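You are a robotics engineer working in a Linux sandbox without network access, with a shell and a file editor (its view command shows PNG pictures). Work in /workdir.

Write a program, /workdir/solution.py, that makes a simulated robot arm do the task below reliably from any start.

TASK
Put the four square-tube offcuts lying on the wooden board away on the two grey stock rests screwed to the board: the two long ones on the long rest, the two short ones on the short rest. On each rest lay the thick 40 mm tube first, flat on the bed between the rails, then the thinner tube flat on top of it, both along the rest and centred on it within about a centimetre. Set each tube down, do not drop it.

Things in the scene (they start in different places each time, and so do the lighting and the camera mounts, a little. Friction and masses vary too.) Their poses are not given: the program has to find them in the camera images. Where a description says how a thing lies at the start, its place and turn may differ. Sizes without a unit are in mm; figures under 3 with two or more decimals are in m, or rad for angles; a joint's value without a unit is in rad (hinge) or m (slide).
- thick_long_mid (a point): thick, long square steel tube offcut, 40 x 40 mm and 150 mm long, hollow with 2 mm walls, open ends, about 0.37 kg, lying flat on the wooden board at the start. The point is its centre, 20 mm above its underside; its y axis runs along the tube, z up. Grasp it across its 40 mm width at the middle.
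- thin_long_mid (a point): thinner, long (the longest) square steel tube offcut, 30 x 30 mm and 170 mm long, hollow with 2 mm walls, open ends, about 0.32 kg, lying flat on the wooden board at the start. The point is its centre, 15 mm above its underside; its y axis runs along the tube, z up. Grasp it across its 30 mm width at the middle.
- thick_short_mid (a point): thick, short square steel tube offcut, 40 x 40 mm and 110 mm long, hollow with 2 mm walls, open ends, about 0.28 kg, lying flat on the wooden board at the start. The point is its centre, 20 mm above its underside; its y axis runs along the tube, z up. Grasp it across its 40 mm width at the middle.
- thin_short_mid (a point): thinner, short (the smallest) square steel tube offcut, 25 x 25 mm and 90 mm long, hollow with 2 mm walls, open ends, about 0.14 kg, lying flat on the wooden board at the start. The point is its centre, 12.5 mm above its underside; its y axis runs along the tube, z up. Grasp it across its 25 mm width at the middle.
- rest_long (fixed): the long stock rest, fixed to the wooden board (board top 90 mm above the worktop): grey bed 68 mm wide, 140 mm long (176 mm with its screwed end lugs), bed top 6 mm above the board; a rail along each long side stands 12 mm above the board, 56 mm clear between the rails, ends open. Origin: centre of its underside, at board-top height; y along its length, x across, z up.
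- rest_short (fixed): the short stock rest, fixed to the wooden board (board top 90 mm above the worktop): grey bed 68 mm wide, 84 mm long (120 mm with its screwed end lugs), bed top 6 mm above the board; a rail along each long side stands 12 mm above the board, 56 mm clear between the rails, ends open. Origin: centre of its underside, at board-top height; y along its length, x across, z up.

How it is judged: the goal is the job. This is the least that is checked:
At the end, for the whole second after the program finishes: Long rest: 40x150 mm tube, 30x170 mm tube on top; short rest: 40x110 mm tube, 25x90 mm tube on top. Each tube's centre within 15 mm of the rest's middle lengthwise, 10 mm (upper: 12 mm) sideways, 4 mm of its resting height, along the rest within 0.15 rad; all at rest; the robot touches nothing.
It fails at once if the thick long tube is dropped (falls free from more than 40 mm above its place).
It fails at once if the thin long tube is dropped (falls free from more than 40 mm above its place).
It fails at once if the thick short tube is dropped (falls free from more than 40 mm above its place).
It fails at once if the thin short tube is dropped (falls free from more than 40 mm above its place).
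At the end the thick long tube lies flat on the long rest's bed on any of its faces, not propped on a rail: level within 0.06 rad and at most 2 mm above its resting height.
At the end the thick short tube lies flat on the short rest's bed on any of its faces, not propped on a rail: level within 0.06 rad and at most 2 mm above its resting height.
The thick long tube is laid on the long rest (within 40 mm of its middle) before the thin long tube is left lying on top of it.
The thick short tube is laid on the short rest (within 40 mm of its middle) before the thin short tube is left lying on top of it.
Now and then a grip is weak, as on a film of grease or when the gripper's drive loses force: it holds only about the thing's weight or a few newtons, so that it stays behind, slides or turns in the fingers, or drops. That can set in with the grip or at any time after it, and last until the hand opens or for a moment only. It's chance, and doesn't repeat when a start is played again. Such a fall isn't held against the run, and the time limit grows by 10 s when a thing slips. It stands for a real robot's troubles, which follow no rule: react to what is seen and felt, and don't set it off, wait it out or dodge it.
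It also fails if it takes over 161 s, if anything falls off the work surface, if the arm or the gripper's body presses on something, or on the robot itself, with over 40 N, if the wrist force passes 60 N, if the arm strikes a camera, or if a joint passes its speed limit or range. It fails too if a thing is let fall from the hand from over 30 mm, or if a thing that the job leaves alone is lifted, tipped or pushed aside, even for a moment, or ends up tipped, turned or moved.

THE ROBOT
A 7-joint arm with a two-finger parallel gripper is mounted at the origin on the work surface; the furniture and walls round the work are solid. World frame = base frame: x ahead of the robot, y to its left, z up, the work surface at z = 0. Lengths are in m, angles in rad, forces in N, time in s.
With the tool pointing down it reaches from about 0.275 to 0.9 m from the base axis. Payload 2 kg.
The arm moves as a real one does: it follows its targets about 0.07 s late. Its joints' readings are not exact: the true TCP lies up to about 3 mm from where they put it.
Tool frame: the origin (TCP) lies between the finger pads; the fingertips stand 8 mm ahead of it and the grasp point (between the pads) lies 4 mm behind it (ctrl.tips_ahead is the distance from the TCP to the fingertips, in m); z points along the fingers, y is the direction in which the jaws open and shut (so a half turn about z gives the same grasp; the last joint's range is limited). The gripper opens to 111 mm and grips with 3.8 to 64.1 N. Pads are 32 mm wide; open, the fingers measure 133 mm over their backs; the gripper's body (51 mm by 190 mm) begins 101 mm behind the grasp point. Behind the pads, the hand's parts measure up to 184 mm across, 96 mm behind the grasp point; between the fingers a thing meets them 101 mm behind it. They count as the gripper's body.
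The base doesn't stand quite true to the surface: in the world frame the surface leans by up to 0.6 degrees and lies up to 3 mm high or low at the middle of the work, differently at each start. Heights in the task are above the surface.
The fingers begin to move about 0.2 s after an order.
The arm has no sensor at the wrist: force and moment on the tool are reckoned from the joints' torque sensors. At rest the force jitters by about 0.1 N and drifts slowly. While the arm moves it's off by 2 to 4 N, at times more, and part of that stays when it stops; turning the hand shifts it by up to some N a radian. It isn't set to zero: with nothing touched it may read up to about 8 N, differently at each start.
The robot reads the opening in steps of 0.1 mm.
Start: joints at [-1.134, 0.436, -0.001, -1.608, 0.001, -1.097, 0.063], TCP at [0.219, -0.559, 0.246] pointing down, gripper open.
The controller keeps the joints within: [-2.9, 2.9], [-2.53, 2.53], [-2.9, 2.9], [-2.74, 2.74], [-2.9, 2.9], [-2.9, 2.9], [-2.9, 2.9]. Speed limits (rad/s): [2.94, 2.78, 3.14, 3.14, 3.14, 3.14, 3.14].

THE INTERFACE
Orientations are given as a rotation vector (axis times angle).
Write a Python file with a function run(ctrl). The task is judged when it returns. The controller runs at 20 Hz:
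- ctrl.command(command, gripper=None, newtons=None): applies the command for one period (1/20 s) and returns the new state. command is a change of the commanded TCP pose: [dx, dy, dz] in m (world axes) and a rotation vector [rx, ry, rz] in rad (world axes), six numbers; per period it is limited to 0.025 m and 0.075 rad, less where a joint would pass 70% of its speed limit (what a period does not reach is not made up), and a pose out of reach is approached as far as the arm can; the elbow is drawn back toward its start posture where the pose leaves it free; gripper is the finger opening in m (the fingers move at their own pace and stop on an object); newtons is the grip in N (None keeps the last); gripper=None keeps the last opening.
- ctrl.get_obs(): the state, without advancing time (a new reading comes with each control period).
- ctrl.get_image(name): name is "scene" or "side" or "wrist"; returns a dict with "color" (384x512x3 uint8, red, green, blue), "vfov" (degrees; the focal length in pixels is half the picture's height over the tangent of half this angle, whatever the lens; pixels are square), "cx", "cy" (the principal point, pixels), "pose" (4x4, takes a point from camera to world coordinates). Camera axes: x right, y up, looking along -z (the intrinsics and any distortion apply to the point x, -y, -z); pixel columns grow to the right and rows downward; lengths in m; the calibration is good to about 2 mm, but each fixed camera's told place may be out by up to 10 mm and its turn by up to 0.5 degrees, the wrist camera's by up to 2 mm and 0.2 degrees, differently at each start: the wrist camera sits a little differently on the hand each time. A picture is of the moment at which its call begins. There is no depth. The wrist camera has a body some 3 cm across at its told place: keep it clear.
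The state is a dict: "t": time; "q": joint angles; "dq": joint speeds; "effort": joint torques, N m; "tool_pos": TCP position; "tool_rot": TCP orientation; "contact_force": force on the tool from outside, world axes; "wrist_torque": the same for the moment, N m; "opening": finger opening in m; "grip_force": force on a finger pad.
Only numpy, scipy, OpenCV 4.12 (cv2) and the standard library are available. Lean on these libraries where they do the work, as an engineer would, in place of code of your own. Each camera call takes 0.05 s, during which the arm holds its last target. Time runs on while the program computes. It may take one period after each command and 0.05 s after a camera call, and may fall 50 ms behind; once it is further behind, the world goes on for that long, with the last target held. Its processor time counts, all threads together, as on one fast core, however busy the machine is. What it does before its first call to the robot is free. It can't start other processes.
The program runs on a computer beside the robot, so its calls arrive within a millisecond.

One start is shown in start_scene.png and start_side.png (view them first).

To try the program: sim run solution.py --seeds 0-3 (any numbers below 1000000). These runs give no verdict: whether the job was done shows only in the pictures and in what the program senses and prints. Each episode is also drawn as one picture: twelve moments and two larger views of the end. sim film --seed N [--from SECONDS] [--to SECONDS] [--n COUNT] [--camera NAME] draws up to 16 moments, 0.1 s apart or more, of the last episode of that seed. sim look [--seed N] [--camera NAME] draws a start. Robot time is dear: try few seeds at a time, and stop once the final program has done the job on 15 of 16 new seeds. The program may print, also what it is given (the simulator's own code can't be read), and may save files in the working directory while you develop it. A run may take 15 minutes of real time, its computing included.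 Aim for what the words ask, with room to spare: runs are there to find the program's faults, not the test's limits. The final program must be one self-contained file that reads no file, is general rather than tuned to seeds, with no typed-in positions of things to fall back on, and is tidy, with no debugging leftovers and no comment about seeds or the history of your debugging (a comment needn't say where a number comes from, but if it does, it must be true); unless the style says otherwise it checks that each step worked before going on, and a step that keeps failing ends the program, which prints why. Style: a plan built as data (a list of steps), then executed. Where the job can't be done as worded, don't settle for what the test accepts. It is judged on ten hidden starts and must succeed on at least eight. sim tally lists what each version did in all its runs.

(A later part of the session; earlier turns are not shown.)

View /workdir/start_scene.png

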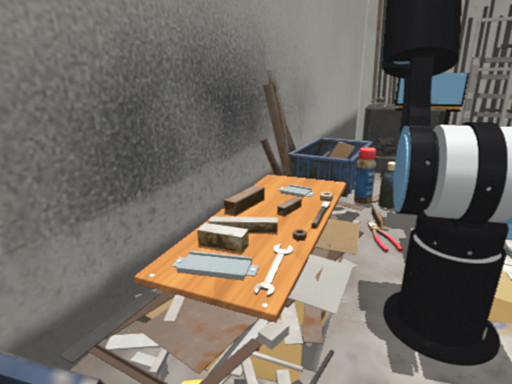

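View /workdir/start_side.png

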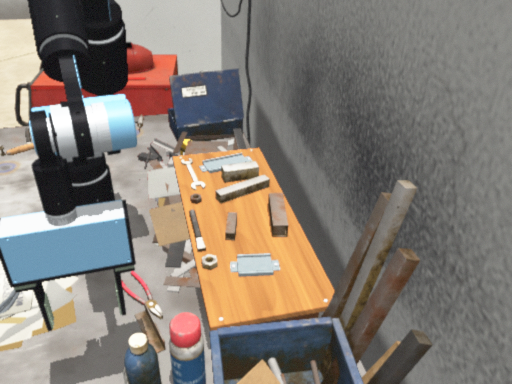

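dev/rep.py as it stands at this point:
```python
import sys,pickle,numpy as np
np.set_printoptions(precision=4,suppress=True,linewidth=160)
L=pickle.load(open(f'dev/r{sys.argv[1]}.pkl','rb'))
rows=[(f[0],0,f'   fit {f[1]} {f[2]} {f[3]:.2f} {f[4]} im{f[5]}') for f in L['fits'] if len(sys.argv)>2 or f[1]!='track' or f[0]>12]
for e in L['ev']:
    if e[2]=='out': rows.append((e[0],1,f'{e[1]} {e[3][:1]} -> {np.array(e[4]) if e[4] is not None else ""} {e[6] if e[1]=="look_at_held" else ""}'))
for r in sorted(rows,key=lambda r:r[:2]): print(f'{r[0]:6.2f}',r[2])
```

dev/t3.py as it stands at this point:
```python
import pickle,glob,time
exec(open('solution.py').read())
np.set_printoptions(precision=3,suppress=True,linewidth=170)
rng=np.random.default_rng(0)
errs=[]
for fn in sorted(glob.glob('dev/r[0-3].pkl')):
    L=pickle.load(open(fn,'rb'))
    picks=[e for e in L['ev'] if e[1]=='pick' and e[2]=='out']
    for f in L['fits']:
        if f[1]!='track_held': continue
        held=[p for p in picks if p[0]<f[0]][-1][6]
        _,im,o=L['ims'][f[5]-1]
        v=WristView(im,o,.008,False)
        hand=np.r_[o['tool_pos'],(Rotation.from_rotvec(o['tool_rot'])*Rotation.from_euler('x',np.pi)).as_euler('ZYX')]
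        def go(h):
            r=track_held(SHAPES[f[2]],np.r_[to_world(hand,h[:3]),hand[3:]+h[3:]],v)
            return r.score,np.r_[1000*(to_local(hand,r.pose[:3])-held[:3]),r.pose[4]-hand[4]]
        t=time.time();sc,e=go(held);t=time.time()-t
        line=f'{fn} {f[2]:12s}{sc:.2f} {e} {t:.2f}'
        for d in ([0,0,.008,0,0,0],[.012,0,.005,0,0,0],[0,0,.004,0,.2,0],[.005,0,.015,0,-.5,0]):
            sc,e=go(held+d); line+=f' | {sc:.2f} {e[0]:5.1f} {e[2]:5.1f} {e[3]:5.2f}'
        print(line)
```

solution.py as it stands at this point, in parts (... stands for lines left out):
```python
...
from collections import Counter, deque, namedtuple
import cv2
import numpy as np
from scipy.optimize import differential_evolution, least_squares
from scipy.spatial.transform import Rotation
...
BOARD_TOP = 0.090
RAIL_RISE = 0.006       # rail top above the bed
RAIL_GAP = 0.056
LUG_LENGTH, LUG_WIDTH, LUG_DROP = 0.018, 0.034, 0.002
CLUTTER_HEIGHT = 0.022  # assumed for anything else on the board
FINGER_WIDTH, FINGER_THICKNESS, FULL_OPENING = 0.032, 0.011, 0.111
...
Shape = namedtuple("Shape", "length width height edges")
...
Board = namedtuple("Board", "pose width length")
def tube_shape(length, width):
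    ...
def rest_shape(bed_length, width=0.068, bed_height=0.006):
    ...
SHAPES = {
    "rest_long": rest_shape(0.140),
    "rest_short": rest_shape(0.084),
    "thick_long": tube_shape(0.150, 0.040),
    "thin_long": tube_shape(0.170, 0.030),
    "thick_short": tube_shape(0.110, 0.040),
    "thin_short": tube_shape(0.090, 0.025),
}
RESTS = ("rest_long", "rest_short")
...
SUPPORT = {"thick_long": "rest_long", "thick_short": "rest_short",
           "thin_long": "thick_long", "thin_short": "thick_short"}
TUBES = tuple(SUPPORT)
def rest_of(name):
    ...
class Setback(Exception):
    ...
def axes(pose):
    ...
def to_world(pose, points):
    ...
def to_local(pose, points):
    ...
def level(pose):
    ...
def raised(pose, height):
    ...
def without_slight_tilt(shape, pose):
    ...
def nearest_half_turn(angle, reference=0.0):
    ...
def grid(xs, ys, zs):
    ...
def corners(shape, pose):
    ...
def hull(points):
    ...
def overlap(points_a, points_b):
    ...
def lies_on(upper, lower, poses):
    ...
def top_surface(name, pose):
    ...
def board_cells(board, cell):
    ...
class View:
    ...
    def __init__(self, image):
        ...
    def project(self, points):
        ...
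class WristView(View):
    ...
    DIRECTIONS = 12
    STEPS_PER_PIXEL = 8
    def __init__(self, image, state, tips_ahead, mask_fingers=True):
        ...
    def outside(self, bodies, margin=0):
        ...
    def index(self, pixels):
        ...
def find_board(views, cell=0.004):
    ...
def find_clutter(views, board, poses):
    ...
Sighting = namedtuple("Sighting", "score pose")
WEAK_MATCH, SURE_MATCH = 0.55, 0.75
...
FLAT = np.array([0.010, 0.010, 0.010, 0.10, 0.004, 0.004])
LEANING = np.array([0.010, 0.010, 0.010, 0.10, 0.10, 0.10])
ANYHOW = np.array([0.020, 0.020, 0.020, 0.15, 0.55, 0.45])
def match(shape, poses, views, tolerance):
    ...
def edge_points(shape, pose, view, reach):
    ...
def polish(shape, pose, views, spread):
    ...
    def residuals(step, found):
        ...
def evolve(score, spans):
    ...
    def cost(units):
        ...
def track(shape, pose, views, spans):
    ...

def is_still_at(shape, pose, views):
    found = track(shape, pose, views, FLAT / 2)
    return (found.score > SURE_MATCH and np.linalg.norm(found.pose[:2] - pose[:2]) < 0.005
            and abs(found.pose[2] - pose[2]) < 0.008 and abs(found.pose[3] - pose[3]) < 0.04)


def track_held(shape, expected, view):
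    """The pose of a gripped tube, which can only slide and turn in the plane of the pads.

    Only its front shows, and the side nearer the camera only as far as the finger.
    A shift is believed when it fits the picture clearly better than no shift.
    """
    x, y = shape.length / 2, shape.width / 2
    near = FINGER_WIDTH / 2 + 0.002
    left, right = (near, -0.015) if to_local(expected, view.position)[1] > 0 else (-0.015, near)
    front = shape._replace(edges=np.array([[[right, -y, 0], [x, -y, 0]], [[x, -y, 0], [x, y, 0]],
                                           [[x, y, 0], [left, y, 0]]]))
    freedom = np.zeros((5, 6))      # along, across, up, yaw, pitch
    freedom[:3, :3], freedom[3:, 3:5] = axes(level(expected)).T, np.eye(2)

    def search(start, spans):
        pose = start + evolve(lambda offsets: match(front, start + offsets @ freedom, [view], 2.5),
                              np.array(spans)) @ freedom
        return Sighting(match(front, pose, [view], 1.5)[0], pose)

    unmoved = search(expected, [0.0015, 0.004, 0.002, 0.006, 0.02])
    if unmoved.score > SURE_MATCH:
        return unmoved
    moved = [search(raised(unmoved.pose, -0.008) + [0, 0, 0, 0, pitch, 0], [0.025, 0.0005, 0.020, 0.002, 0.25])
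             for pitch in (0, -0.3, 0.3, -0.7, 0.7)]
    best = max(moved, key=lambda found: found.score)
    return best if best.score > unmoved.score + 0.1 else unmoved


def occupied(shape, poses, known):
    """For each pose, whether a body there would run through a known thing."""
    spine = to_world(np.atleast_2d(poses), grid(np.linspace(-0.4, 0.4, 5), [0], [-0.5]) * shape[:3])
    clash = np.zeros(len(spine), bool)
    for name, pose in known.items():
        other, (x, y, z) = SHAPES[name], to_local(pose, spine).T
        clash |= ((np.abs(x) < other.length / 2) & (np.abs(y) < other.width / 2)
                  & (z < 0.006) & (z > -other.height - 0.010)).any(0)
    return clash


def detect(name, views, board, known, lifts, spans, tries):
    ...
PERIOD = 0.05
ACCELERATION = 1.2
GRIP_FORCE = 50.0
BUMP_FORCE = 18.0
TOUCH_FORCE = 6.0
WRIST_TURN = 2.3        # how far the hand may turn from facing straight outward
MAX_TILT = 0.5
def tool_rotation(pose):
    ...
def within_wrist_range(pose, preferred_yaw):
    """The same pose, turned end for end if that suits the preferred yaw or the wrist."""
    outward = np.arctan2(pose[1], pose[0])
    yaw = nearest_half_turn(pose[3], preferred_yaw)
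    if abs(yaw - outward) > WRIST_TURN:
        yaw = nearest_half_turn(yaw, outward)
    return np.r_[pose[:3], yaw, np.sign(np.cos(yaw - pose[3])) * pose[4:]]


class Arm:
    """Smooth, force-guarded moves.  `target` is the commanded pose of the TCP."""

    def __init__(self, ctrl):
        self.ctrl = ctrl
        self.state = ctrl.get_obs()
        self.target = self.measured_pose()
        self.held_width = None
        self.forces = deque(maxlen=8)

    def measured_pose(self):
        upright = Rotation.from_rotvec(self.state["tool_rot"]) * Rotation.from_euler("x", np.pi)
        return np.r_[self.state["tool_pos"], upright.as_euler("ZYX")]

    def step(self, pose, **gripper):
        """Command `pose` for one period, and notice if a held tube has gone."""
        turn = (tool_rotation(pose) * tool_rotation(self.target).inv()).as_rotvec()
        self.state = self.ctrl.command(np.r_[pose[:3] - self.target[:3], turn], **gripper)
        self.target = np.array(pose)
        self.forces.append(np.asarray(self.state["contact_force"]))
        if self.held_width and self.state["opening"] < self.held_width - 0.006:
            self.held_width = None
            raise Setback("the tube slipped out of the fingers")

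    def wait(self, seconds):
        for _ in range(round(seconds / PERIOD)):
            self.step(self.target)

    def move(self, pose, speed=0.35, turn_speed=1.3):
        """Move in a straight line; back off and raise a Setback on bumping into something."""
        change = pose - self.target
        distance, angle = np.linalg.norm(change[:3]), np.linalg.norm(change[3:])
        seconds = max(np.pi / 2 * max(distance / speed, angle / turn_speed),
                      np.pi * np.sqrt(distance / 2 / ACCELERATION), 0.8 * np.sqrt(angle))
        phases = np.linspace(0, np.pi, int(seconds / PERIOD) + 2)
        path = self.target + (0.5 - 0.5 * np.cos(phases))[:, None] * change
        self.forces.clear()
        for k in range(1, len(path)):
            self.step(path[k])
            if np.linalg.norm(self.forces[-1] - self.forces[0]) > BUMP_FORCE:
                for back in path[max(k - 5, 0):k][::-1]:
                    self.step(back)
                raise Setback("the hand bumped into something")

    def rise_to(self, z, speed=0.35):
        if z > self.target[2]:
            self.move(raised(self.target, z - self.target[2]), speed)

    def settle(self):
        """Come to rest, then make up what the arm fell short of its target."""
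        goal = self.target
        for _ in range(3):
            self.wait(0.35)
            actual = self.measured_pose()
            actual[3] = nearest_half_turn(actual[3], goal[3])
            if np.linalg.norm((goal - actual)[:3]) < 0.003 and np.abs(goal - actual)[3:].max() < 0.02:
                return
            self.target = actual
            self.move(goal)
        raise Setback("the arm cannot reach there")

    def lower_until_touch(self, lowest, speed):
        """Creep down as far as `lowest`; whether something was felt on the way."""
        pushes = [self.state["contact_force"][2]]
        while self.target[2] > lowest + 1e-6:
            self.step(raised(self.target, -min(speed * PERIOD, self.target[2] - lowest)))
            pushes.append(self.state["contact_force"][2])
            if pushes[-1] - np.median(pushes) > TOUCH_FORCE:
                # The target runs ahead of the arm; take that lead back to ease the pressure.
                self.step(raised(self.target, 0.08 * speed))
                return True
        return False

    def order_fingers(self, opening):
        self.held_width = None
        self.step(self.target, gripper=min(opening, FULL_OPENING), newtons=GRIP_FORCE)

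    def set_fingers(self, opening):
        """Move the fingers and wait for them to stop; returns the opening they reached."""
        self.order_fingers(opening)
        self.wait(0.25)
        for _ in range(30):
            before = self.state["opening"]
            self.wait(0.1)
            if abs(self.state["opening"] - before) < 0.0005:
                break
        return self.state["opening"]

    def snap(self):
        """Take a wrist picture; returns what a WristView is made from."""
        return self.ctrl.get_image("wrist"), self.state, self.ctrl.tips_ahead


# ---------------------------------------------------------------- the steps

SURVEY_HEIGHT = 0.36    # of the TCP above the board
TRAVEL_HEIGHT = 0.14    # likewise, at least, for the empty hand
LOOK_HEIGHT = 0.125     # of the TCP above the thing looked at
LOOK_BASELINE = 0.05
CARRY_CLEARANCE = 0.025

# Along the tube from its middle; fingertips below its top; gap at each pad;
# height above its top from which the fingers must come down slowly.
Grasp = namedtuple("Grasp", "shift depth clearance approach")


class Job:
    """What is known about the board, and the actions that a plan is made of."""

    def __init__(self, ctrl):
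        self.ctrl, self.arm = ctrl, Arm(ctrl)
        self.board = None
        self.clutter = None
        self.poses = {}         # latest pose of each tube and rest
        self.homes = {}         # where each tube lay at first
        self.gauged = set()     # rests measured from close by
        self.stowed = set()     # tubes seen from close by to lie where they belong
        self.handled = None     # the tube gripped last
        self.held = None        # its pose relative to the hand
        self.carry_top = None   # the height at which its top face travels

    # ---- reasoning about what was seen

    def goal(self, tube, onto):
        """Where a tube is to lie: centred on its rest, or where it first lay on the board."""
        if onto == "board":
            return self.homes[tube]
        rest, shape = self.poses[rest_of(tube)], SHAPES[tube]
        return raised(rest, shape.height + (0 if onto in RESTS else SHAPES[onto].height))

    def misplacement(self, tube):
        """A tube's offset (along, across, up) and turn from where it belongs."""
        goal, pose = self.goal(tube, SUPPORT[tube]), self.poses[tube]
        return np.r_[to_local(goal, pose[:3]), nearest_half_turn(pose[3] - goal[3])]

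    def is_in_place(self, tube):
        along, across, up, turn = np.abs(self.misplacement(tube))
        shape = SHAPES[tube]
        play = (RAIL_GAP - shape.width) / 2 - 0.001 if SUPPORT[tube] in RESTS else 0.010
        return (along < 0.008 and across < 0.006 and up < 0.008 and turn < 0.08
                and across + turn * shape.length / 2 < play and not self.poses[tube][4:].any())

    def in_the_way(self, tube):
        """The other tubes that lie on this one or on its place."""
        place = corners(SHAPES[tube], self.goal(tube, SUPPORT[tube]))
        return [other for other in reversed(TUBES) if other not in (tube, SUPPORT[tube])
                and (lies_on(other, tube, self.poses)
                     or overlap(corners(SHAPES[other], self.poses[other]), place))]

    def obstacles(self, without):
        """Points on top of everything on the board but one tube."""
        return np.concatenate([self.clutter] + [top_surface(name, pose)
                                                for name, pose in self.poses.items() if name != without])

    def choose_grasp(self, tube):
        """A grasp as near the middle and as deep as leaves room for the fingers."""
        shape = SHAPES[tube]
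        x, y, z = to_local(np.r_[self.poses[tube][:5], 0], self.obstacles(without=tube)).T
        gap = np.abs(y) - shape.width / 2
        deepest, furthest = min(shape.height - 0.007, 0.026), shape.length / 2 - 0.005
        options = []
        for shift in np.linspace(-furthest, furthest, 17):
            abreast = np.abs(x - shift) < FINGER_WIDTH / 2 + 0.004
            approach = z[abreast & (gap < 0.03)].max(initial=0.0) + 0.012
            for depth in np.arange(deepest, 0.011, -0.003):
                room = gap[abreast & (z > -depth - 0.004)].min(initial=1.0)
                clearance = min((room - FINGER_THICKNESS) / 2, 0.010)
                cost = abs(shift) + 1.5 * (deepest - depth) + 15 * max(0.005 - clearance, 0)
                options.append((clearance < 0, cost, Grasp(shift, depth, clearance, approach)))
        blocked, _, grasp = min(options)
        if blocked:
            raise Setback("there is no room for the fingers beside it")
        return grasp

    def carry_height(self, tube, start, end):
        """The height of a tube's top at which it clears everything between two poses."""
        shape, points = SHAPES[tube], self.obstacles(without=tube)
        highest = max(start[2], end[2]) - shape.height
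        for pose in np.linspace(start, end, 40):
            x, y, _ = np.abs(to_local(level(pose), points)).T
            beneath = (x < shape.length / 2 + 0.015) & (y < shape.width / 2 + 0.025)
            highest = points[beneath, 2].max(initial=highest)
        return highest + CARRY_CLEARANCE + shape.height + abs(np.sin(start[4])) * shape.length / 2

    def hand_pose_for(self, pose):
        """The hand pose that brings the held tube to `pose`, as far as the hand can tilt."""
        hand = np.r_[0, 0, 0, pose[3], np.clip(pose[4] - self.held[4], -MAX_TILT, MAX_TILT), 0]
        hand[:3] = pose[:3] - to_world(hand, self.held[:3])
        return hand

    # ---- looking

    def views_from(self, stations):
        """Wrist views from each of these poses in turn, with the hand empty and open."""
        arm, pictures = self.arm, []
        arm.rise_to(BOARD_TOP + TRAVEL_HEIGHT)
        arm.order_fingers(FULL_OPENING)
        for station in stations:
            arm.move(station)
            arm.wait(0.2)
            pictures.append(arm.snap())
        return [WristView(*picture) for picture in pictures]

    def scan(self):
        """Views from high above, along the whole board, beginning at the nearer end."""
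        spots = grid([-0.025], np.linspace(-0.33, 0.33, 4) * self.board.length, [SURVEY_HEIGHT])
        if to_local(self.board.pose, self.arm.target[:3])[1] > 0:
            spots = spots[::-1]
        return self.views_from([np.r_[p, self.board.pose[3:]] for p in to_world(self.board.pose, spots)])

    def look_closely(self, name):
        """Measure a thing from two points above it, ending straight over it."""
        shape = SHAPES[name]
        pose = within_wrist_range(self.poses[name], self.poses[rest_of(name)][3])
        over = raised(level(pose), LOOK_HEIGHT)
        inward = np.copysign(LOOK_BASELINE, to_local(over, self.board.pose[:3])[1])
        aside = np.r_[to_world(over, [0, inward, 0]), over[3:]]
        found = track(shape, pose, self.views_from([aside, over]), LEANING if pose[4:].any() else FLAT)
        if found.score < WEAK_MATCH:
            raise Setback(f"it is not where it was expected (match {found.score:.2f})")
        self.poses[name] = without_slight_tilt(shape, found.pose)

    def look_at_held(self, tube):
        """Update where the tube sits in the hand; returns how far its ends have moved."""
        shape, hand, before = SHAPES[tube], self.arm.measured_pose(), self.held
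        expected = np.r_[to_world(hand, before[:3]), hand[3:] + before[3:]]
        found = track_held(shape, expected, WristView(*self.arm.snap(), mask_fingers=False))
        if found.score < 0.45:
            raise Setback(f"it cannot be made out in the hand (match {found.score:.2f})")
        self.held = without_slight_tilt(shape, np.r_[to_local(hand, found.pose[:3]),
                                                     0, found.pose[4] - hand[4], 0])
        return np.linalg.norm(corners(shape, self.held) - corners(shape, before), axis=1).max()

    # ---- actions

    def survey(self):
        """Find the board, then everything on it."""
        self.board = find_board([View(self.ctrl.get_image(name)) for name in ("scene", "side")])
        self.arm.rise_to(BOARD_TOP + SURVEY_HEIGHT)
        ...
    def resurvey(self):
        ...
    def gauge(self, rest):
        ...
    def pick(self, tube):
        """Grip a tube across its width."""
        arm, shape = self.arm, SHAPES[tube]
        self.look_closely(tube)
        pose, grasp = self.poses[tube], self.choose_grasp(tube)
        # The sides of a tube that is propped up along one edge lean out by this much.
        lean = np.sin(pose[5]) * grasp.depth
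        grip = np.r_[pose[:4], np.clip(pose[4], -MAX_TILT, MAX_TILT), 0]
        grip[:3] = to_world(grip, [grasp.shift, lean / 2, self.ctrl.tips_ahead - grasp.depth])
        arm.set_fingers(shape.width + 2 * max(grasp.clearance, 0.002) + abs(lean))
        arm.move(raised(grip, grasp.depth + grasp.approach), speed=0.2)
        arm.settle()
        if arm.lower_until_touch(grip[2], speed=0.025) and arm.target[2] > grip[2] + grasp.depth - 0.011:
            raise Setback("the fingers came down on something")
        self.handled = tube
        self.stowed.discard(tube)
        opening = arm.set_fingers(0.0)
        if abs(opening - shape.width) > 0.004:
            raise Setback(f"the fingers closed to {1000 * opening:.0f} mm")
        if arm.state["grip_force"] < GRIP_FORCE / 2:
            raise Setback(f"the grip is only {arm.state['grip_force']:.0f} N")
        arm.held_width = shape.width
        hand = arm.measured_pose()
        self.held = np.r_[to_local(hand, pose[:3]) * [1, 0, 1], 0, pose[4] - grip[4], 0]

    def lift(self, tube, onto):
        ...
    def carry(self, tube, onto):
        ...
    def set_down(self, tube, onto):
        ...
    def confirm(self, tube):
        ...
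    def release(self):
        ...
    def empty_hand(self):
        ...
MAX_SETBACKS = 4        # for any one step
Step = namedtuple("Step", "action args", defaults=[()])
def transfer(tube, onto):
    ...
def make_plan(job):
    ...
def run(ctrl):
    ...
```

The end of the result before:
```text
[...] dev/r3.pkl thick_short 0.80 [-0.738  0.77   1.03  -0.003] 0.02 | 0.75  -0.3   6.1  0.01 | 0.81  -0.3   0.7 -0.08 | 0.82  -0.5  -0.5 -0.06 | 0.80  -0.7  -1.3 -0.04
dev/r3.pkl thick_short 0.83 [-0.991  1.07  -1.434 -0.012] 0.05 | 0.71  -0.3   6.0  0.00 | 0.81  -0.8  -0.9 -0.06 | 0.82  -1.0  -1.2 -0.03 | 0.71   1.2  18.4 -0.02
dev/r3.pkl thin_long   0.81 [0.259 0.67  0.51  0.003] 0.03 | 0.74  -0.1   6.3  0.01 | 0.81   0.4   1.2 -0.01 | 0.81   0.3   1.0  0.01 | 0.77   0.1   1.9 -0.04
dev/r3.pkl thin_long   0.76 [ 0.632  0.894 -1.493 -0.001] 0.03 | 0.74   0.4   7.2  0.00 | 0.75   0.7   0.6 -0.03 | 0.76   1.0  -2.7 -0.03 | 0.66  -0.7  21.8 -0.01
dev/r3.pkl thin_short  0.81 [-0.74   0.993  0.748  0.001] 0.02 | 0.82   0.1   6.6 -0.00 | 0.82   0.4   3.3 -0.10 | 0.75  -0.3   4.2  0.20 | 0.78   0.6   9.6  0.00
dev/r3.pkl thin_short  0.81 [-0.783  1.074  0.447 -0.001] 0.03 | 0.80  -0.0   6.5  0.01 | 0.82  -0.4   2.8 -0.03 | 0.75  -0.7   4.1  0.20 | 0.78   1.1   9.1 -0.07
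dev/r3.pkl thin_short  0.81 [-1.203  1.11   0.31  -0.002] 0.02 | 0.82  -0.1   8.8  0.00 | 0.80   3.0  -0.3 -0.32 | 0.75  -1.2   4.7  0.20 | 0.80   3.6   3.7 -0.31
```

```bash
cd /workdir; python3 - <<'E'
s=open('solution.py').read()
def rep(a,b):
    global s
    assert s.count(a)==1,a
    s=s.replace(a,b)
a=s.index("def track_held");b=s.index("def occupied")
s=s[:a]+'''def front_part(shape, pose, view):
    """What shows of a gripped tube: its front, on the camera's side only as far as the finger."""
    x, y, finger = shape.length / 2, shape.width / 2, FINGER_WIDTH / 2 + 0.002
    left, right = (finger, -0.015) if to_local(pose, view.position)[1] > 0 else (-0.015, finger)
    return shape._replace(edges=np.array([[[right, -y, 0], [x, -y, 0]], [[x, -y, 0], [x, y, 0]],
                                          [[x, y, 0], [left, y, 0]]]))


def track_held(shape, hand, held, view, just_gripped):
    """Where a gripped tube sits in the hand, given the pose `held` in which it last sat.

    Just after gripping, only the camera's own offset is in doubt.  Later the tube may have
    slid or turned in the plane of the pads, which is believed if it fits clearly better.
    """
    def in_world(poses):
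        return np.concatenate([to_world(hand, poses[..., :3]), hand[3:] + poses[..., 3:]], -1)

    def refine(start, spans):
        pose = start + evolve(lambda offsets: match(front, in_world(start + offsets), [view], 2.0),
                              np.array(spans))
        return Sighting(match(front, in_world(pose), [view], 1.5)[0], pose)

    front = front_part(shape, in_world(held), view)
    if just_gripped:
        return refine(held, [0.0015, 0.004, 0.002, 0.006, 0.01, 0])
    unmoved = refine(held, [0.0005, 0.0002, 0.0005, 0, 0, 0])
    slips = grid(np.arange(-0.03, 0.03, 0.0015), np.arange(0, -0.028, -0.002), np.arange(-0.9, 0.91, 0.05))
    trials = np.tile(held, (len(slips), 1))
    trials[:, [0, 2, 4]] += slips
    moved = refine(trials[np.argmax(match(front, in_world(trials), [view], 2.0))],
                   [0.002, 0, 0.003, 0, 0.05, 0])
    return moved if moved.score > unmoved.score + 0.08 else unmoved


'''+s[b:]
a=s.index("    def look_at_held");b=s.index("    # ---- actions")
s=s[:a]+'''    def look_at_held(self, tube, just_gripped=False):
        """Update where the tube sits in the hand; returns how far its ends have moved."""
        shape, before = SHAPES[tube], self.held
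        view = WristView(*self.arm.snap(), mask_fingers=False)
        found = track_held(shape, self.arm.measured_pose(), before, view, just_gripped)
        if found.score > WEAK_MATCH:
            self.held = found.pose
        elif not just_gripped:
            raise Setback(f"it cannot be made out in the hand (match {found.score:.2f})")
        return np.linalg.norm(corners(shape, self.held) - corners(shape, before), axis=1).max()

'''+s[b:]
rep('''        hand = arm.measured_pose()
        self.held = np.r_[to_local(hand, pose[:3]) * [1, 0, 1], 0, pose[4] - grip[4], 0]
''','''        self.held = np.r_[to_local(arm.measured_pose(), pose[:3]) * [1, 0, 1], 0, pose[4] - grip[4], 0]
        self.look_at_held(tube, just_gripped=True)
''')
rep('''        hand = np.r_[0, 0, 0, pose[3], np.clip(pose[4] - self.held[4], -MAX_TILT, MAX_TILT), 0]
''','''        tilt = np.clip(pose[4] - self.held[4], -MAX_TILT, MAX_TILT)
        hand = np.r_[0, 0, 0, pose[3], tilt if abs(tilt) > 0.04 else 0, 0]
''')
open('solution.py','w').write(s)
E
cat > dev/t3.py <<'E'
import pickle,glob,time
exec(open('solution.py').read())
np.set_printoptions(precision=3,suppress=True,linewidth=170)
for fn in sorted(glob.glob('dev/r[0-3].pkl')):
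    L=pickle.load(open(fn,'rb'))
    picks=[e for e in L['ev'] if e[1]=='pick' and e[2]=='out']
    last=None
    for f in L['fits']:
        if f[1]!='track_held': continue
        p=[p for p in picks if p[0]<f[0]][-1]
        _,im,o=L['ims'][f[5]-1]
        v=WristView(im,o,.008,False)
        hand=np.r_[o['tool_pos'],(Rotation.from_rotvec(o['tool_rot'])*Rotation.from_euler('x',np.pi)).as_euler('ZYX')]
        if p is not last:
            last=p; held=track_held(SHAPES[f[2]],hand,p[6],v,True).pose; continue
        def go(h):
            r=track_held(SHAPES[f[2]],hand,h,v,False)
            return r.score,np.r_[1000*(r.pose-held)[:3],r.pose[4]-held[4]]
        t=time.time();sc,e=go(held);t=time.time()-t
        line=f'{fn} {f[2]:12s}{sc:.2f} {e} {t:.2f}'
        for d in ([0,0,.008,0,0,0],[.012,0,.005,0,0,0],[0,0,.004,0,.2,0],[.005,0,.015,0,-.5,0]):
            sc,e=go(held+d); line+=f' | {sc:.2f} {e[0]:5.1f} {e[2]:5.1f} {e[3]:5.2f}'
        print(line)
E
OMP_NUM_THREADS=1 python3 dev/t3.py
```

```text
dev/r0.pkl thick_long  0.76 [0. 0. 0. 0.] 0.20 | 0.78  -0.3  -0.5  0.01 | 0.78   0.0  -1.0  0.00 | 0.78  -0.3  -0.5  0.01 | 0.78   0.0  -0.9 -0.00
dev/r0.pkl thick_short 0.73 [ 0.469  0.058 -0.351  0.   ] 0.21 | 0.80  -3.4  -1.2 -0.01 | 0.79  -3.1  -2.5 -0.06 | 0.80  -3.4  -1.2 -0.01 | 0.79  -3.0  -3.0 -0.09
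dev/r0.pkl thin_long   0.76 [-0.278  0.089  0.058  0.   ] 0.20 | 0.78  -0.3  -1.7 -0.05 | 0.75  -0.2  -3.4 -0.10 | 0.78  -0.3  -1.7 -0.05 | 0.78  -0.4  -1.7 -0.05
dev/r0.pkl thin_short  0.78 [-0.006 -0.037 -0.075  0.   ] 0.16 | 0.80   0.2  -1.4 -0.11 | 0.78   0.3  -3.0 -0.10 | 0.80   0.2  -1.4 -0.11 | 0.78   0.5  -3.0 -0.10
dev/r1.pkl thick_long  0.80 [-0.301 -0.12  -0.247  0.   ] 0.13 | 0.80  -0.4  -1.2 -0.00 | 0.79  -0.3  -4.6 -0.06 | 0.80  -0.4  -1.2 -0.00 | 0.80  -0.5  -0.9 -0.00
dev/r1.pkl thick_short 0.80 [-0.126 -0.014 -0.011  0.   ] 0.15 | 0.83  -0.1  -2.5 -0.04 | 0.83  -0.2  -2.9 -0.05 | 0.83  -0.1  -2.5 -0.04 | 0.83  -0.1  -2.1 -0.03
dev/r1.pkl thin_long   0.79 [ 0.325 -0.142 -0.259  0.   ] 0.15 | 0.80   0.4  -3.1 -0.03 | 0.80   0.4  -2.9 -0.03 | 0.80   0.4  -3.1 -0.03 | 0.80   0.4  -2.3 -0.01
dev/r1.pkl thin_short  0.80 [-0.032 -0.057 -0.169  0.   ] 0.19 | 0.81  -0.1  -2.2 -0.10 | 0.81  -0.2  -2.5 -0.10 | 0.74  -0.1   4.0  0.20 | 0.81  -0.5  -0.5 -0.02
dev/r2.pkl thick_long  0.77 [0.032 0.002 0.178 0.   ] 0.16 | 0.77  -0.1  -0.1 -0.01 | 0.77   0.1  -0.5 -0.01 | 0.77  -0.1  -0.1 -0.01 | 0.77   0.1  -0.2 -0.01
dev/r2.pkl thick_short 0.75 [-0.106 -0.     0.087  0.   ] 0.11 | 0.81  -0.5  -1.0 -0.07 | 0.81  -0.6  -0.9 -0.06 | 0.81  -0.5  -1.0 -0.07 | 0.82  -0.7  -1.1 -0.04
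dev/r2.pkl thin_long   0.75 [-0.008 -0.137 -0.056  0.   ] 0.18 | 0.74   0.2  -2.9 -0.06 | 0.74  -0.1  -1.1 -0.04 | 0.74   0.2  -2.9 -0.06 | 0.73   0.2   2.0  0.04
dev/r2.pkl thin_short  0.79 [ 0.074 -0.102  0.039  0.   ] 0.13 | 0.78   3.0   1.7  0.15 | 0.78   3.0   0.7  0.11 | 0.74  -0.0   3.5  0.20 | 0.76   0.5  -0.8 -0.05
dev/r3.pkl thick_long  0.80 [-0.041 -0.048  0.016  0.   ] 0.11 | 0.80  -0.0  -0.2 -0.01 | 0.80  -0.0  -0.4 -0.00 | 0.80  -0.0  -0.2 -0.01 | 0.80  -0.0  -0.4 -0.01
dev/r3.pkl thick_short 0.79 [ 0.002 -0.062 -0.137  0.   ] 0.10 | 0.82  -0.0  -2.5 -0.04 | 0.82   0.1  -2.4 -0.04 | 0.82  -0.0  -2.5 -0.04 | 0.81   0.2  -2.7 -0.07
dev/r3.pkl thin_long   0.73 [0.256 0.193 0.083 0.   ] 0.17 | 0.72   0.2  -1.7 -0.04 | 0.73   0.2   0.4 -0.05 | 0.72   0.2  -1.7 -0.04 | 0.73   0.6   1.6 -0.03
dev/r3.pkl thin_short  0.81 [-0.393  0.053  0.064  0.   ] 0.17 | 0.80   0.0   0.1 -0.05 | 0.80   0.0   0.6 -0.05 | 0.75  -0.5   4.1  0.20 | 0.81  -0.3  -0.3 -0.02
```

```bash
cd /workdir; mkdir -p dev/old; mv dev/r*.pkl dev/old/; cat > dev/fault.py <<'E'

# ---- development only: let go of a tube in mid-carry to exercise the recovery
_rng=np.random.default_rng(); _F={'at':None,'until':None,'todo':set(_rng.choice(TUBES,2,replace=False))}
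_carry=Job.carry
def carry(self,tube,onto):
    if tube in _F['todo']:
        _F['todo'].discard(tube); g=self.goal(tube,onto); d=np.linalg.norm((g-self.arm.target)[:2])
        _F['at']=(g[:2],_rng.uniform(.05,.07) if _rng.random()<.5 else _rng.uniform(.2,.8)*d,SHAPES[tube].width); print('   [will drop',tube,round(_F['at'][1],3),'m before its place]')
    _carry(self,tube,onto)
Job.carry=carry
def FAULT(s,k):
    if _F['at'] and np.linalg.norm(s.o['tool_pos'][:2]-_F['at'][0])<_F['at'][1]:
        k=dict(gripper=_F['at'][2]+.003); _F['at']=None; _F['until']=s.o['t']+.22
    elif _F['until'] and s.o['t']>_F['until']:
        _F['until']=None; k=dict(gripper=0.)
    return k
E
cat solution.py dev/wrap.py dev/fault.py > devfault.py && sim run devfault.py --seeds 117,120,101
```

```text
seed 117: ran (146.39 s, 23.09 s of it while the program computed)
  peaks (forces smoothed over 0.04 s; joint_speed as a share of its limit): {'wrist_N': 19.93, 'joint_speed': 0.34}
  printed:
     28.9 s  thick_long is on rest_long: +0.7 mm along, -0.4 mm across, +1.1 mm up, turned -0.001 rad
       [will drop thick_short 0.235 m before its place]
     41.9 s  carry(thick_short, rest_short) failed: the tube slipped out of the fingers
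     66.9 s  thick_short is on rest_short: -0.9 mm along, -1.0 mm across, +1.2 mm up, turned +0.009 rad
     74.1 s  lift(thin_long, thick_long) failed: the tube slipped out of the fingers
     96.2 s  thin_long is on thick_long: +1.0 mm along, +0.0 mm across, +1.2 mm up, turned -0.000 rad
       [will drop thin_short 0.043 m before its place]
    105.5 s  carry(thin_short, thick_short) failed: the tube slipped out of the fingers
    116.8 s  pick(thin_short) failed: there is no room for the fingers beside it
    127.3 s  pick(thin_short) failed: there is no room for the fingers beside it
    135.6 s  pick(thin_short) failed: it is not where it was expected (match 0.35)
    144.9 s  pick(thin_short) failed: there is no room for the fingers beside it
    Giving up: pick(thin_short) failed 4 times, last because there is no room for the fingers beside it.
    log 1
seed 120: ran (92.82 s, 22.12 s of it while the program computed)
  peaks (forces smoothed over 0.04 s; joint_speed as a share of its limit): {'wrist_N': 10.79, 'joint_speed': 0.55}
  printed:
     31.1 s  thick_long is on rest_long: +1.1 mm along, +0.4 mm across, +0.1 mm up, turned +0.000 rad
       [will drop thick_short 0.07 m before its place]
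     44.4 s  carry(thick_short, rest_short) failed: the tube slipped out of the fingers
     56.0 s  pick(thick_short) failed: it is not where it was expected (match 0.34)
     69.0 s  pick(thick_short) failed: it is not where it was expected (match 0.28)
     81.2 s  pick(thick_short) failed: it is not where it was expected (match 0.45)
     91.3 s  pick(thick_short) failed: it is not where it was expected (match 0.45)
    Giving up: pick(thick_short) failed 4 times, last because it is not where it was expected (match 0.45).
    log 0
seed 101: stopped at 161.01 s: out of time (161.01 s, 39.05 s of it while the program computed)
  peaks (forces smoothed over 0.04 s; joint_speed as a share of its limit): {'wrist_N': 27.22, 'joint_speed': 0.43}
  printed:
       [will drop thick_long 0.051 m before its place]
     21.4 s  carry(thick_long, rest_long) failed: the tube slipped out of the fingers
     44.2 s  confirm(thick_long) failed: it lies -0.2 mm along, +7.1 mm across, -1.4 mm up, turned -0.002 rad
     54.5 s  pick(thick_long) failed: it is not where it was expected (match 0.22)
     70.5 s  lift(thick_long, rest_long) failed: it shifted 13 mm in the fingers
     85.9 s  pick(thick_long) failed: it is not where it was expected (match 0.10)
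    106.5 s  set_down(thick_long, rest_long) failed: no touch was felt on setting it down
    118.4 s  thick_long is on rest_long: -2.2 mm along, +0.0 mm across, -1.4 mm up, turned -0.000 rad
       [will drop thick_short 0.061 m before its place]
    132.0 s  carry(thick_short, rest_short) failed: the tube slipped out of the fingers
    144.4 s  thick_long is on rest_long: -2.3 mm along, +0.1 mm across, -1.5 mm up, turned +0.000 rad
    148.6 s  pick(thick_short) failed: it is not where it was expected (match 0.21)
    160.8 s  pick(thick_long) failed: it is not where it was expected (match 0.55)
seed 101 drawn, picture: /workdir/pics/film_13_101.png
seed 117 drawn, picture: /workdir/pics/film_13_117.png
seed 120 drawn, picture: /workdir/pics/film_13_120.png
3 run
```

```bash
cd /workdir; ls dev/r*; for k in 0 1; do python3 dev/rep.py $k | awk '$1>41' | cut -c1-150 | head -$((k*70+32)); echo; done
```

View /workdir/pics/film_13_101.png

```text
dev/r0.pkl
dev/r1.pkl
dev/rep.py
 41.33    fit track_held thick_short 0.81 [-0.0009  0.0009  0.0184 -0.0008 -0.      0.    ] im20
 41.33 look_at_held ('thick_short',) -> 0.0014829234571505196 [-0.0009  0.0009  0.0184 -0.0008 -0.      0.    ]
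 41.33 pick ('thick_short',) ->  
 42.08    fit track_held thick_short 0.81 [-0.0009  0.0009  0.0184 -0.0008 -0.      0.    ] im21
 42.08 look_at_held ('thick_short',) -> 0.0 [-0.0009  0.0009  0.0184 -0.0008 -0.      0.    ]
 42.08 lift ('thick_short',) ->  
 44.42 empty_hand () ->  
 49.62    fit track thick_long 0.84 [ 0.5398 -0.3002  0.1286  0.385  -0.0001 -0.0001] im25
 49.62    fit track thick_short 0.00 [ 0.4759 -0.163   0.1264  0.3687  0.      0.    ] im25
 49.62    fit track thin_long 0.85 [ 0.4588 -0.0149  0.1169 -0.8065  0.      0.0007] im25
 49.62    fit track thin_short 0.84 [ 0.5782 -0.1049  0.1095  1.4871 -0.0007 -0.0006] im25
 49.62    fit track thick_short 0.49 [ 0.673  -0.3801  0.1649  3.1463  0.1154  0.0496] im25
 49.62    fit track thick_short 0.52 [ 0.6587 -0.3779  0.1747  3.0357 -0.5151  0.1641] im25
 49.62    fit track thick_short 0.53 [ 0.6762 -0.3821  0.141   3.066  -0.0711  0.0945] im25
 49.62    fit track thick_short 0.56 [0.4374 0.1808 0.1291 0.3695 0.4718 0.1551] im25
 49.62    fit track thick_short 0.38 [ 0.3437 -0.2072  0.155   1.9344 -0.087   0.2494] im25
 49.62    fit track thick_short 0.39 [ 0.3439 -0.2072  0.1558  1.9358 -0.0902  0.2364] im25
 49.62    fit track thick_short 0.50 [ 0.495  -0.4468  0.1851 -0.0225  0.1836  0.1424] im25
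 49.62    fit track thick_short 0.49 [ 0.4341 -0.4843  0.1704  0.1682 -0.0145 -0.1649] im25
 49.62    fit track thick_short 0.61 [ 0.6712 -0.3782  0.1722  0.1628 -0.515   0.1678] im25
 49.62    fit track thick_short 0.39 [ 0.3563 -0.2074  0.1826  1.9289 -0.1425 -0.2092] im25
 49.62 resurvey () ->  
 55.97    fit track thick_short 0.34 [ 0.6687 -0.3877  0.1817  0.1504 -0.4925  0.057 ] im27
 55.97 empty_hand () ->  
 60.81    fit track thick_long 0.80 [ 0.5393 -0.3002  0.1281  0.3836  0.0007 -0.0001] im31
 60.81    fit track thick_short 0.61 [ 0.6708 -0.379   0.1722  0.1615 -0.5151  0.1679] im31
 60.81    fit track thin_long 0.85 [ 0.4587 -0.0152  0.1166 -0.8079 -0.0005  0.    ] im31
 60.81    fit track thin_short 0.85 [ 0.5779 -0.1055  0.1096  1.4842  0.     -0.0008] im31
 60.81    fit track thick_short 0.47 [ 0.6701 -0.3806  0.1597  3.1461 -0.1846  0.0262] im31
 60.81    fit track thick_short 0.45 [ 0.6693 -0.3802  0.1715  3.1001 -0.1087  0.0899] im31
 60.81    fit track thick_short 0.53 [ 0.674  -0.3817  0.1429  3.1038 -0.0131  0.0741] im31
 60.81    fit track thick_short 0.37 [ 0.355  -0.2069  0.1806  1.9109 -0.1722 -0.1443] im31

 41.92 empty_hand () ->  
 47.12    fit track thick_long 0.83 [ 0.5377 -0.3382  0.1316  0.2514 -0.0013 -0.0002] im25
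 47.12    fit track thick_short 0.00 [ 0.4957 -0.0833  0.1282  0.4955  0.      0.    ] im25
 47.12    fit track thin_long 0.84 [ 0.5056 -0.1659  0.1194  0.1597 -0.0001 -0.0003] im25
 47.12    fit track thin_short 0.88 [ 0.4829  0.1534  0.1161  0.1733  0.0004 -0.0005] im25
 47.12    fit track thick_short 0.87 [0.4501 0.1024 0.132  0.2024 0.0028 0.0375] im25
 47.12    fit track thick_short 0.87 [0.4501 0.1024 0.132  0.2027 0.0029 0.0377] im25
 47.12    fit track thick_short 0.42 [0.4166 0.2247 0.1476 0.2938 0.0983 0.1926] im25
 47.12    fit track thick_short 0.51 [ 0.5597 -0.3131  0.1675  0.1452  0.2448 -0.306 ] im25
 47.12    fit track thick_short 0.41 [ 0.5234 -0.3195  0.1863  0.2473  0.0076  0.2152] im25
 47.12    fit track thick_short 0.49 [ 0.2235  0.2763  0.1311  0.583   0.103  -0.09  ] im25
 47.12    fit track thick_short 0.48 [ 0.2087  0.2641  0.1456  0.6422  0.2103 -0.3668] im25
 47.12    fit track thick_short 0.50 [ 0.2094  0.2756  0.1151  0.4713 -0.2393 -0.1471] im25
 47.12    fit track thick_short 0.45 [ 0.2079  0.2915  0.1685  0.2675 -0.1897  0.1306] im25
 47.12    fit track thick_short 0.41 [ 0.2088  0.2696  0.1854  0.9471 -0.1152 -0.0827] im25
 47.12    fit track thin_short 0.89 [ 0.4829  0.1535  0.1158  0.1704 -0.0195  0.0174] im25
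 47.12    fit track thin_short 0.50 [ 0.2143  0.2723  0.1439  0.5401 -0.2095 -0.2513] im25
 47.12    fit track thin_short 0.54 [ 0.2071  0.2774  0.1219  0.5551 -0.0172  0.2089] im25
 47.12    fit track thin_short 0.51 [ 0.2144  0.2734  0.1367  0.5257 -0.0522  0.2562] im25
 47.12    fit track thin_short 0.48 [ 0.2214  0.2672  0.1654  0.4115 -0.3153  0.1718] im25
 47.12    fit track thin_short 0.49 [ 0.5614 -0.3174  0.1741  0.2362 -0.3763  0.301 ] im25
 47.12    fit track thin_short 0.46 [ 0.5558 -0.3057  0.116   0.3824  0.3008  0.4067] im25
 47.12    fit track thin_short 0.44 [ 0.2473  0.2801  0.187   0.7388 -0.2249 -0.1774] im25
 47.12    fit track thin_short 0.48 [ 0.3455 -0.2063  0.1231  1.853  -0.1239 -0.1153] im25
 47.12    fit track thin_short 0.42 [ 0.5736 -0.3222  0.1225  0.2928 -0.0988  0.2419] im25
 47.12 resurvey () ->  
 55.40    fit track thick_short 0.85 [0.4513 0.1005 0.1321 0.2011 0.0013 0.0115] im27
 55.40 choose_grasp ('thick_short',) -> [-0.025  0.026  0.01   0.012] 
 58.98 lower_until_touch (np.float64(0.11409889424498938),) -> False 
 59.48    fit track_held thick_short 0.84 [ 0.026   0.0001  0.0158  0.0022 -0.0015  0.    ] im28
 59.48 look_at_held ('thick_short',) -> 0.0020317143193300836 [ 0.026   0.0001  0.0158  0.0022 -0.0015  0.    ]
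 59.48 pick ('thick_short',) ->  
 60.18    fit track_held thick_short 0.84 [ 0.0256 -0.      0.0157  0.0022 -0.0015  0.    ] im29
 60.18 look_at_held ('thick_short',) -> 0.0004008956177682615 [ 0.0256 -0.      0.0157  0.0022 -0.0015  0.    ]
 60.18 lift ('thick_short',) ->  
 61.57    fit track_held thick_short 0.80 [ 0.0261 -0.0001  0.0158  0.0022 -0.0015  0.    ] im30
 61.57 look_at_held ('thick_short',) -> 0.0005065246089691948 [ 0.0261 -0.0001  0.0158  0.0022 -0.0015  0.    ]
 61.57 carry ('thick_short',) ->  
 63.45 lower_until_touch (np.float64(0.12626579489279313),) -> False 
 64.15 lower_until_touch (np.float64(0.11326579489279312),) -> True 
 64.65 set_down ('thick_short',) ->  
 66.90    fit track thick_short 0.88 [ 0.4141  0.2364  0.1382  0.2739 -0.0013  0.0123] im32
 66.90 confirm ('thick_short',) ->  
 69.68    fit track thin_long 0.86 [ 0.5054 -0.1679  0.1193  0.158  -0.0015 -0.0128] im34
 69.68 choose_grasp ('thin_long',) -> [0.    0.023 0.01  0.012] 
 73.12 lower_until_touch (np.float64(0.10427191667906316),) -> False 
 73.62    fit track_held thin_long 0.80 [-0.0007 -0.0005  0.0147 -0.0004 -0.0001  0.    ] im35
 73.62 look_at_held ('thin_long',) -> 0.0010430638412396176 [-0.0007 -0.0005  0.0147 -0.0004 -0.0001  0.    ]
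 73.62 pick ('thin_long',) ->  
 74.07 empty_hand () ->  
 79.37    fit track thick_long 0.87 [ 0.5376 -0.3385  0.1308  0.2515 -0.0007  0.    ] im39
 79.37    fit track thick_short 0.86 [ 0.4129  0.2371  0.1406  0.2746 -0.0002  0.0005] im39
 79.37    fit track thin_long 0.85 [ 0.5069 -0.1767  0.1201  0.1546  0.      0.0003] im39
 79.37    fit track thin_short 0.88 [ 0.483   0.1539  0.1143  0.1706 -0.0009  0.0003] im39
 79.37    fit track thin_long 0.81 [ 0.5067 -0.1767  0.1211  0.1559 -0.0035 -0.0569] im39
 79.37    fit track thin_long 0.47 [ 0.2039  0.288   0.1037  0.6496 -0.0002 -0.1059] im39
 79.37    fit track thin_long 0.44 [ 0.221   0.2832  0.1258  0.5764  0.0666 -0.1546] im39
 79.37    fit track thin_long 0.54 [ 0.2605  0.1268  0.1918  1.9529  0.1763 -0.2573] im39
 79.37    fit track thin_long 0.32 [ 0.2724  0.2864  0.1558  0.421  -0.0536 -0.4173] im39
 79.37    fit track thin_long 0.41 [ 0.2768  0.2927  0.135   0.3662  0.1944 -0.5357] im39
 79.37    fit track thin_long 0.43 [ 0.2337  0.2747  0.1623  0.5024 -0.1575 -0.0495] im39
 79.37    fit track thin_long 0.43 [ 0.3114  0.3069  0.1434  0.2842 -0.1147  0.238 ] im39
 79.37    fit track thin_long 0.61 [ 0.2372  0.1271  0.1313  1.9492  0.1869 -0.0364] im39
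 79.37    fit track thin_long 0.41 [ 0.278   0.2884  0.1563  0.4087 -0.1032  0.3349] im39
 79.37 resurvey () ->  
 85.24    fit track thin_long 0.86 [ 0.5066 -0.1787  0.1189  0.1521  0.0024 -0.0135] im41
 85.24 choose_grasp ('thin_long',) -> [0.    0.023 0.01  0.012] 
 88.65 lower_until_touch (np.float64(0.10388646303173558),) -> False 
 89.15    fit track_held thin_long 0.80 [-0.0003 -0.0005  0.015   0.0004  0.0011  0.    ] im42
 89.15 look_at_held ('thin_long',) -> 0.0007421686384077268 [-0.0003 -0.0005  0.015   0.0004  0.0011  0.    ]
 89.15 pick ('thin_long',) ->  
 90.05    fit track_held thin_long 0.78 [-0.0006 -0.0005  0.015   0.0004  0.0011  0.    ] im43
 90.05 look_at_held ('thin_long',) -> 0.0003355488286525594 [-0.0006 -0.0005  0.015   0.0004  0.0011  0.    ]
 90.05 lift ('thin_long',) ->  
 91.59    fit track_held thin_long 0.73 [-0.0006 -0.0004  0.0151  0.0004  0.0011  0.    ] im44
 91.59 look_at_held ('thin_long',) -> 0.00014432702917863003 [-0.0006 -0.0004  0.0151  0.0004  0.0011  0.    ]
 91.59 carry ('thin_long',) ->  
 92.97 lower_until_touch (np.float64(0.15222053602579247),) -> False 
 93.47 lower_until_touch (np.float64(0.13922053602579246),) -> True 
 93.97 set_down ('thin_long',) ->  
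 96.17    fit track thin_long 0.88 [ 0.5359 -0.34    0.1635  0.252  -0.0009  0.0001] im46
 96.17 confirm ('thin_long',) ->  
 99.37    fit track thin_short 0.88 [0.4836 0.1514 0.1139 0.1688 0.001  0.0037] im48
 99.37 choose_grasp ('thin_short',) -> [0.    0.018 0.01  0.012] 
102.58 lower_until_touch (np.float64(0.10390974234656962),) -> False 
103.08    fit track_held thin_short 0.81 [ 0.0013 -0.0003  0.0108  0.001   0.0017  0.    ] im49
103.08 look_at_held ('thin_short',) -> 0.0015832434035583465 [ 0.0013 -0.0003  0.0108  0.001   0.0017  0.    ]
103.08 pick ('thin_short',) ->  
104.03    fit track_held thin_short 0.82 [ 0.0013 -0.0003  0.0108  0.001   0.0017  0.    ] im50
104.03 look_at_held ('thin_short',) -> 3.702103087923701e-05 [ 0.0013 -0.0003  0.0108  0.001   0.0017  0.    ]
104.03 lift ('thin_short',) ->  
105.47 empty_hand () ->  
110.62    fit track thick_long 0.48 [ 0.5374 -0.3385  0.1315  0.2525  0.0002 -0.0003] im54
110.62    fit track thick_short 0.86 [ 0.4131  0.2359  0.1419  0.2799 -0.0005  0.0008] im54
110.62    fit track thin_long 0.86 [ 0.5376 -0.3375  0.1638  0.2532  0.     -0.0001] im54
110.62    fit track thin_short 0.00 [0.4836 0.1514 0.1139 0.1688 0.     0.    ] im54
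110.62    fit track thin_short 0.51 [0.2166 0.2765 0.1381 0.6355 0.2232 0.0713] im54
110.62    fit track thin_short 0.50 [ 0.2082  0.291   0.0974  0.5198 -0.2068 -0.1229] im54
110.62    fit track thin_short 0.50 [0.2273 0.2869 0.128  0.684  0.1624 0.0096] im54
110.62    fit track thin_short 0.45 [ 0.225   0.2712  0.15    0.4463  0.2386 -0.1273] im54
110.62    fit track thin_short 0.43 [ 0.3406 -0.2097  0.1061  1.9444  0.1377 -0.1494] im54
110.62    fit track thin_short 0.56 [ 0.4194  0.2152  0.0952  0.3758  0.326  -0.411 ] im54
```

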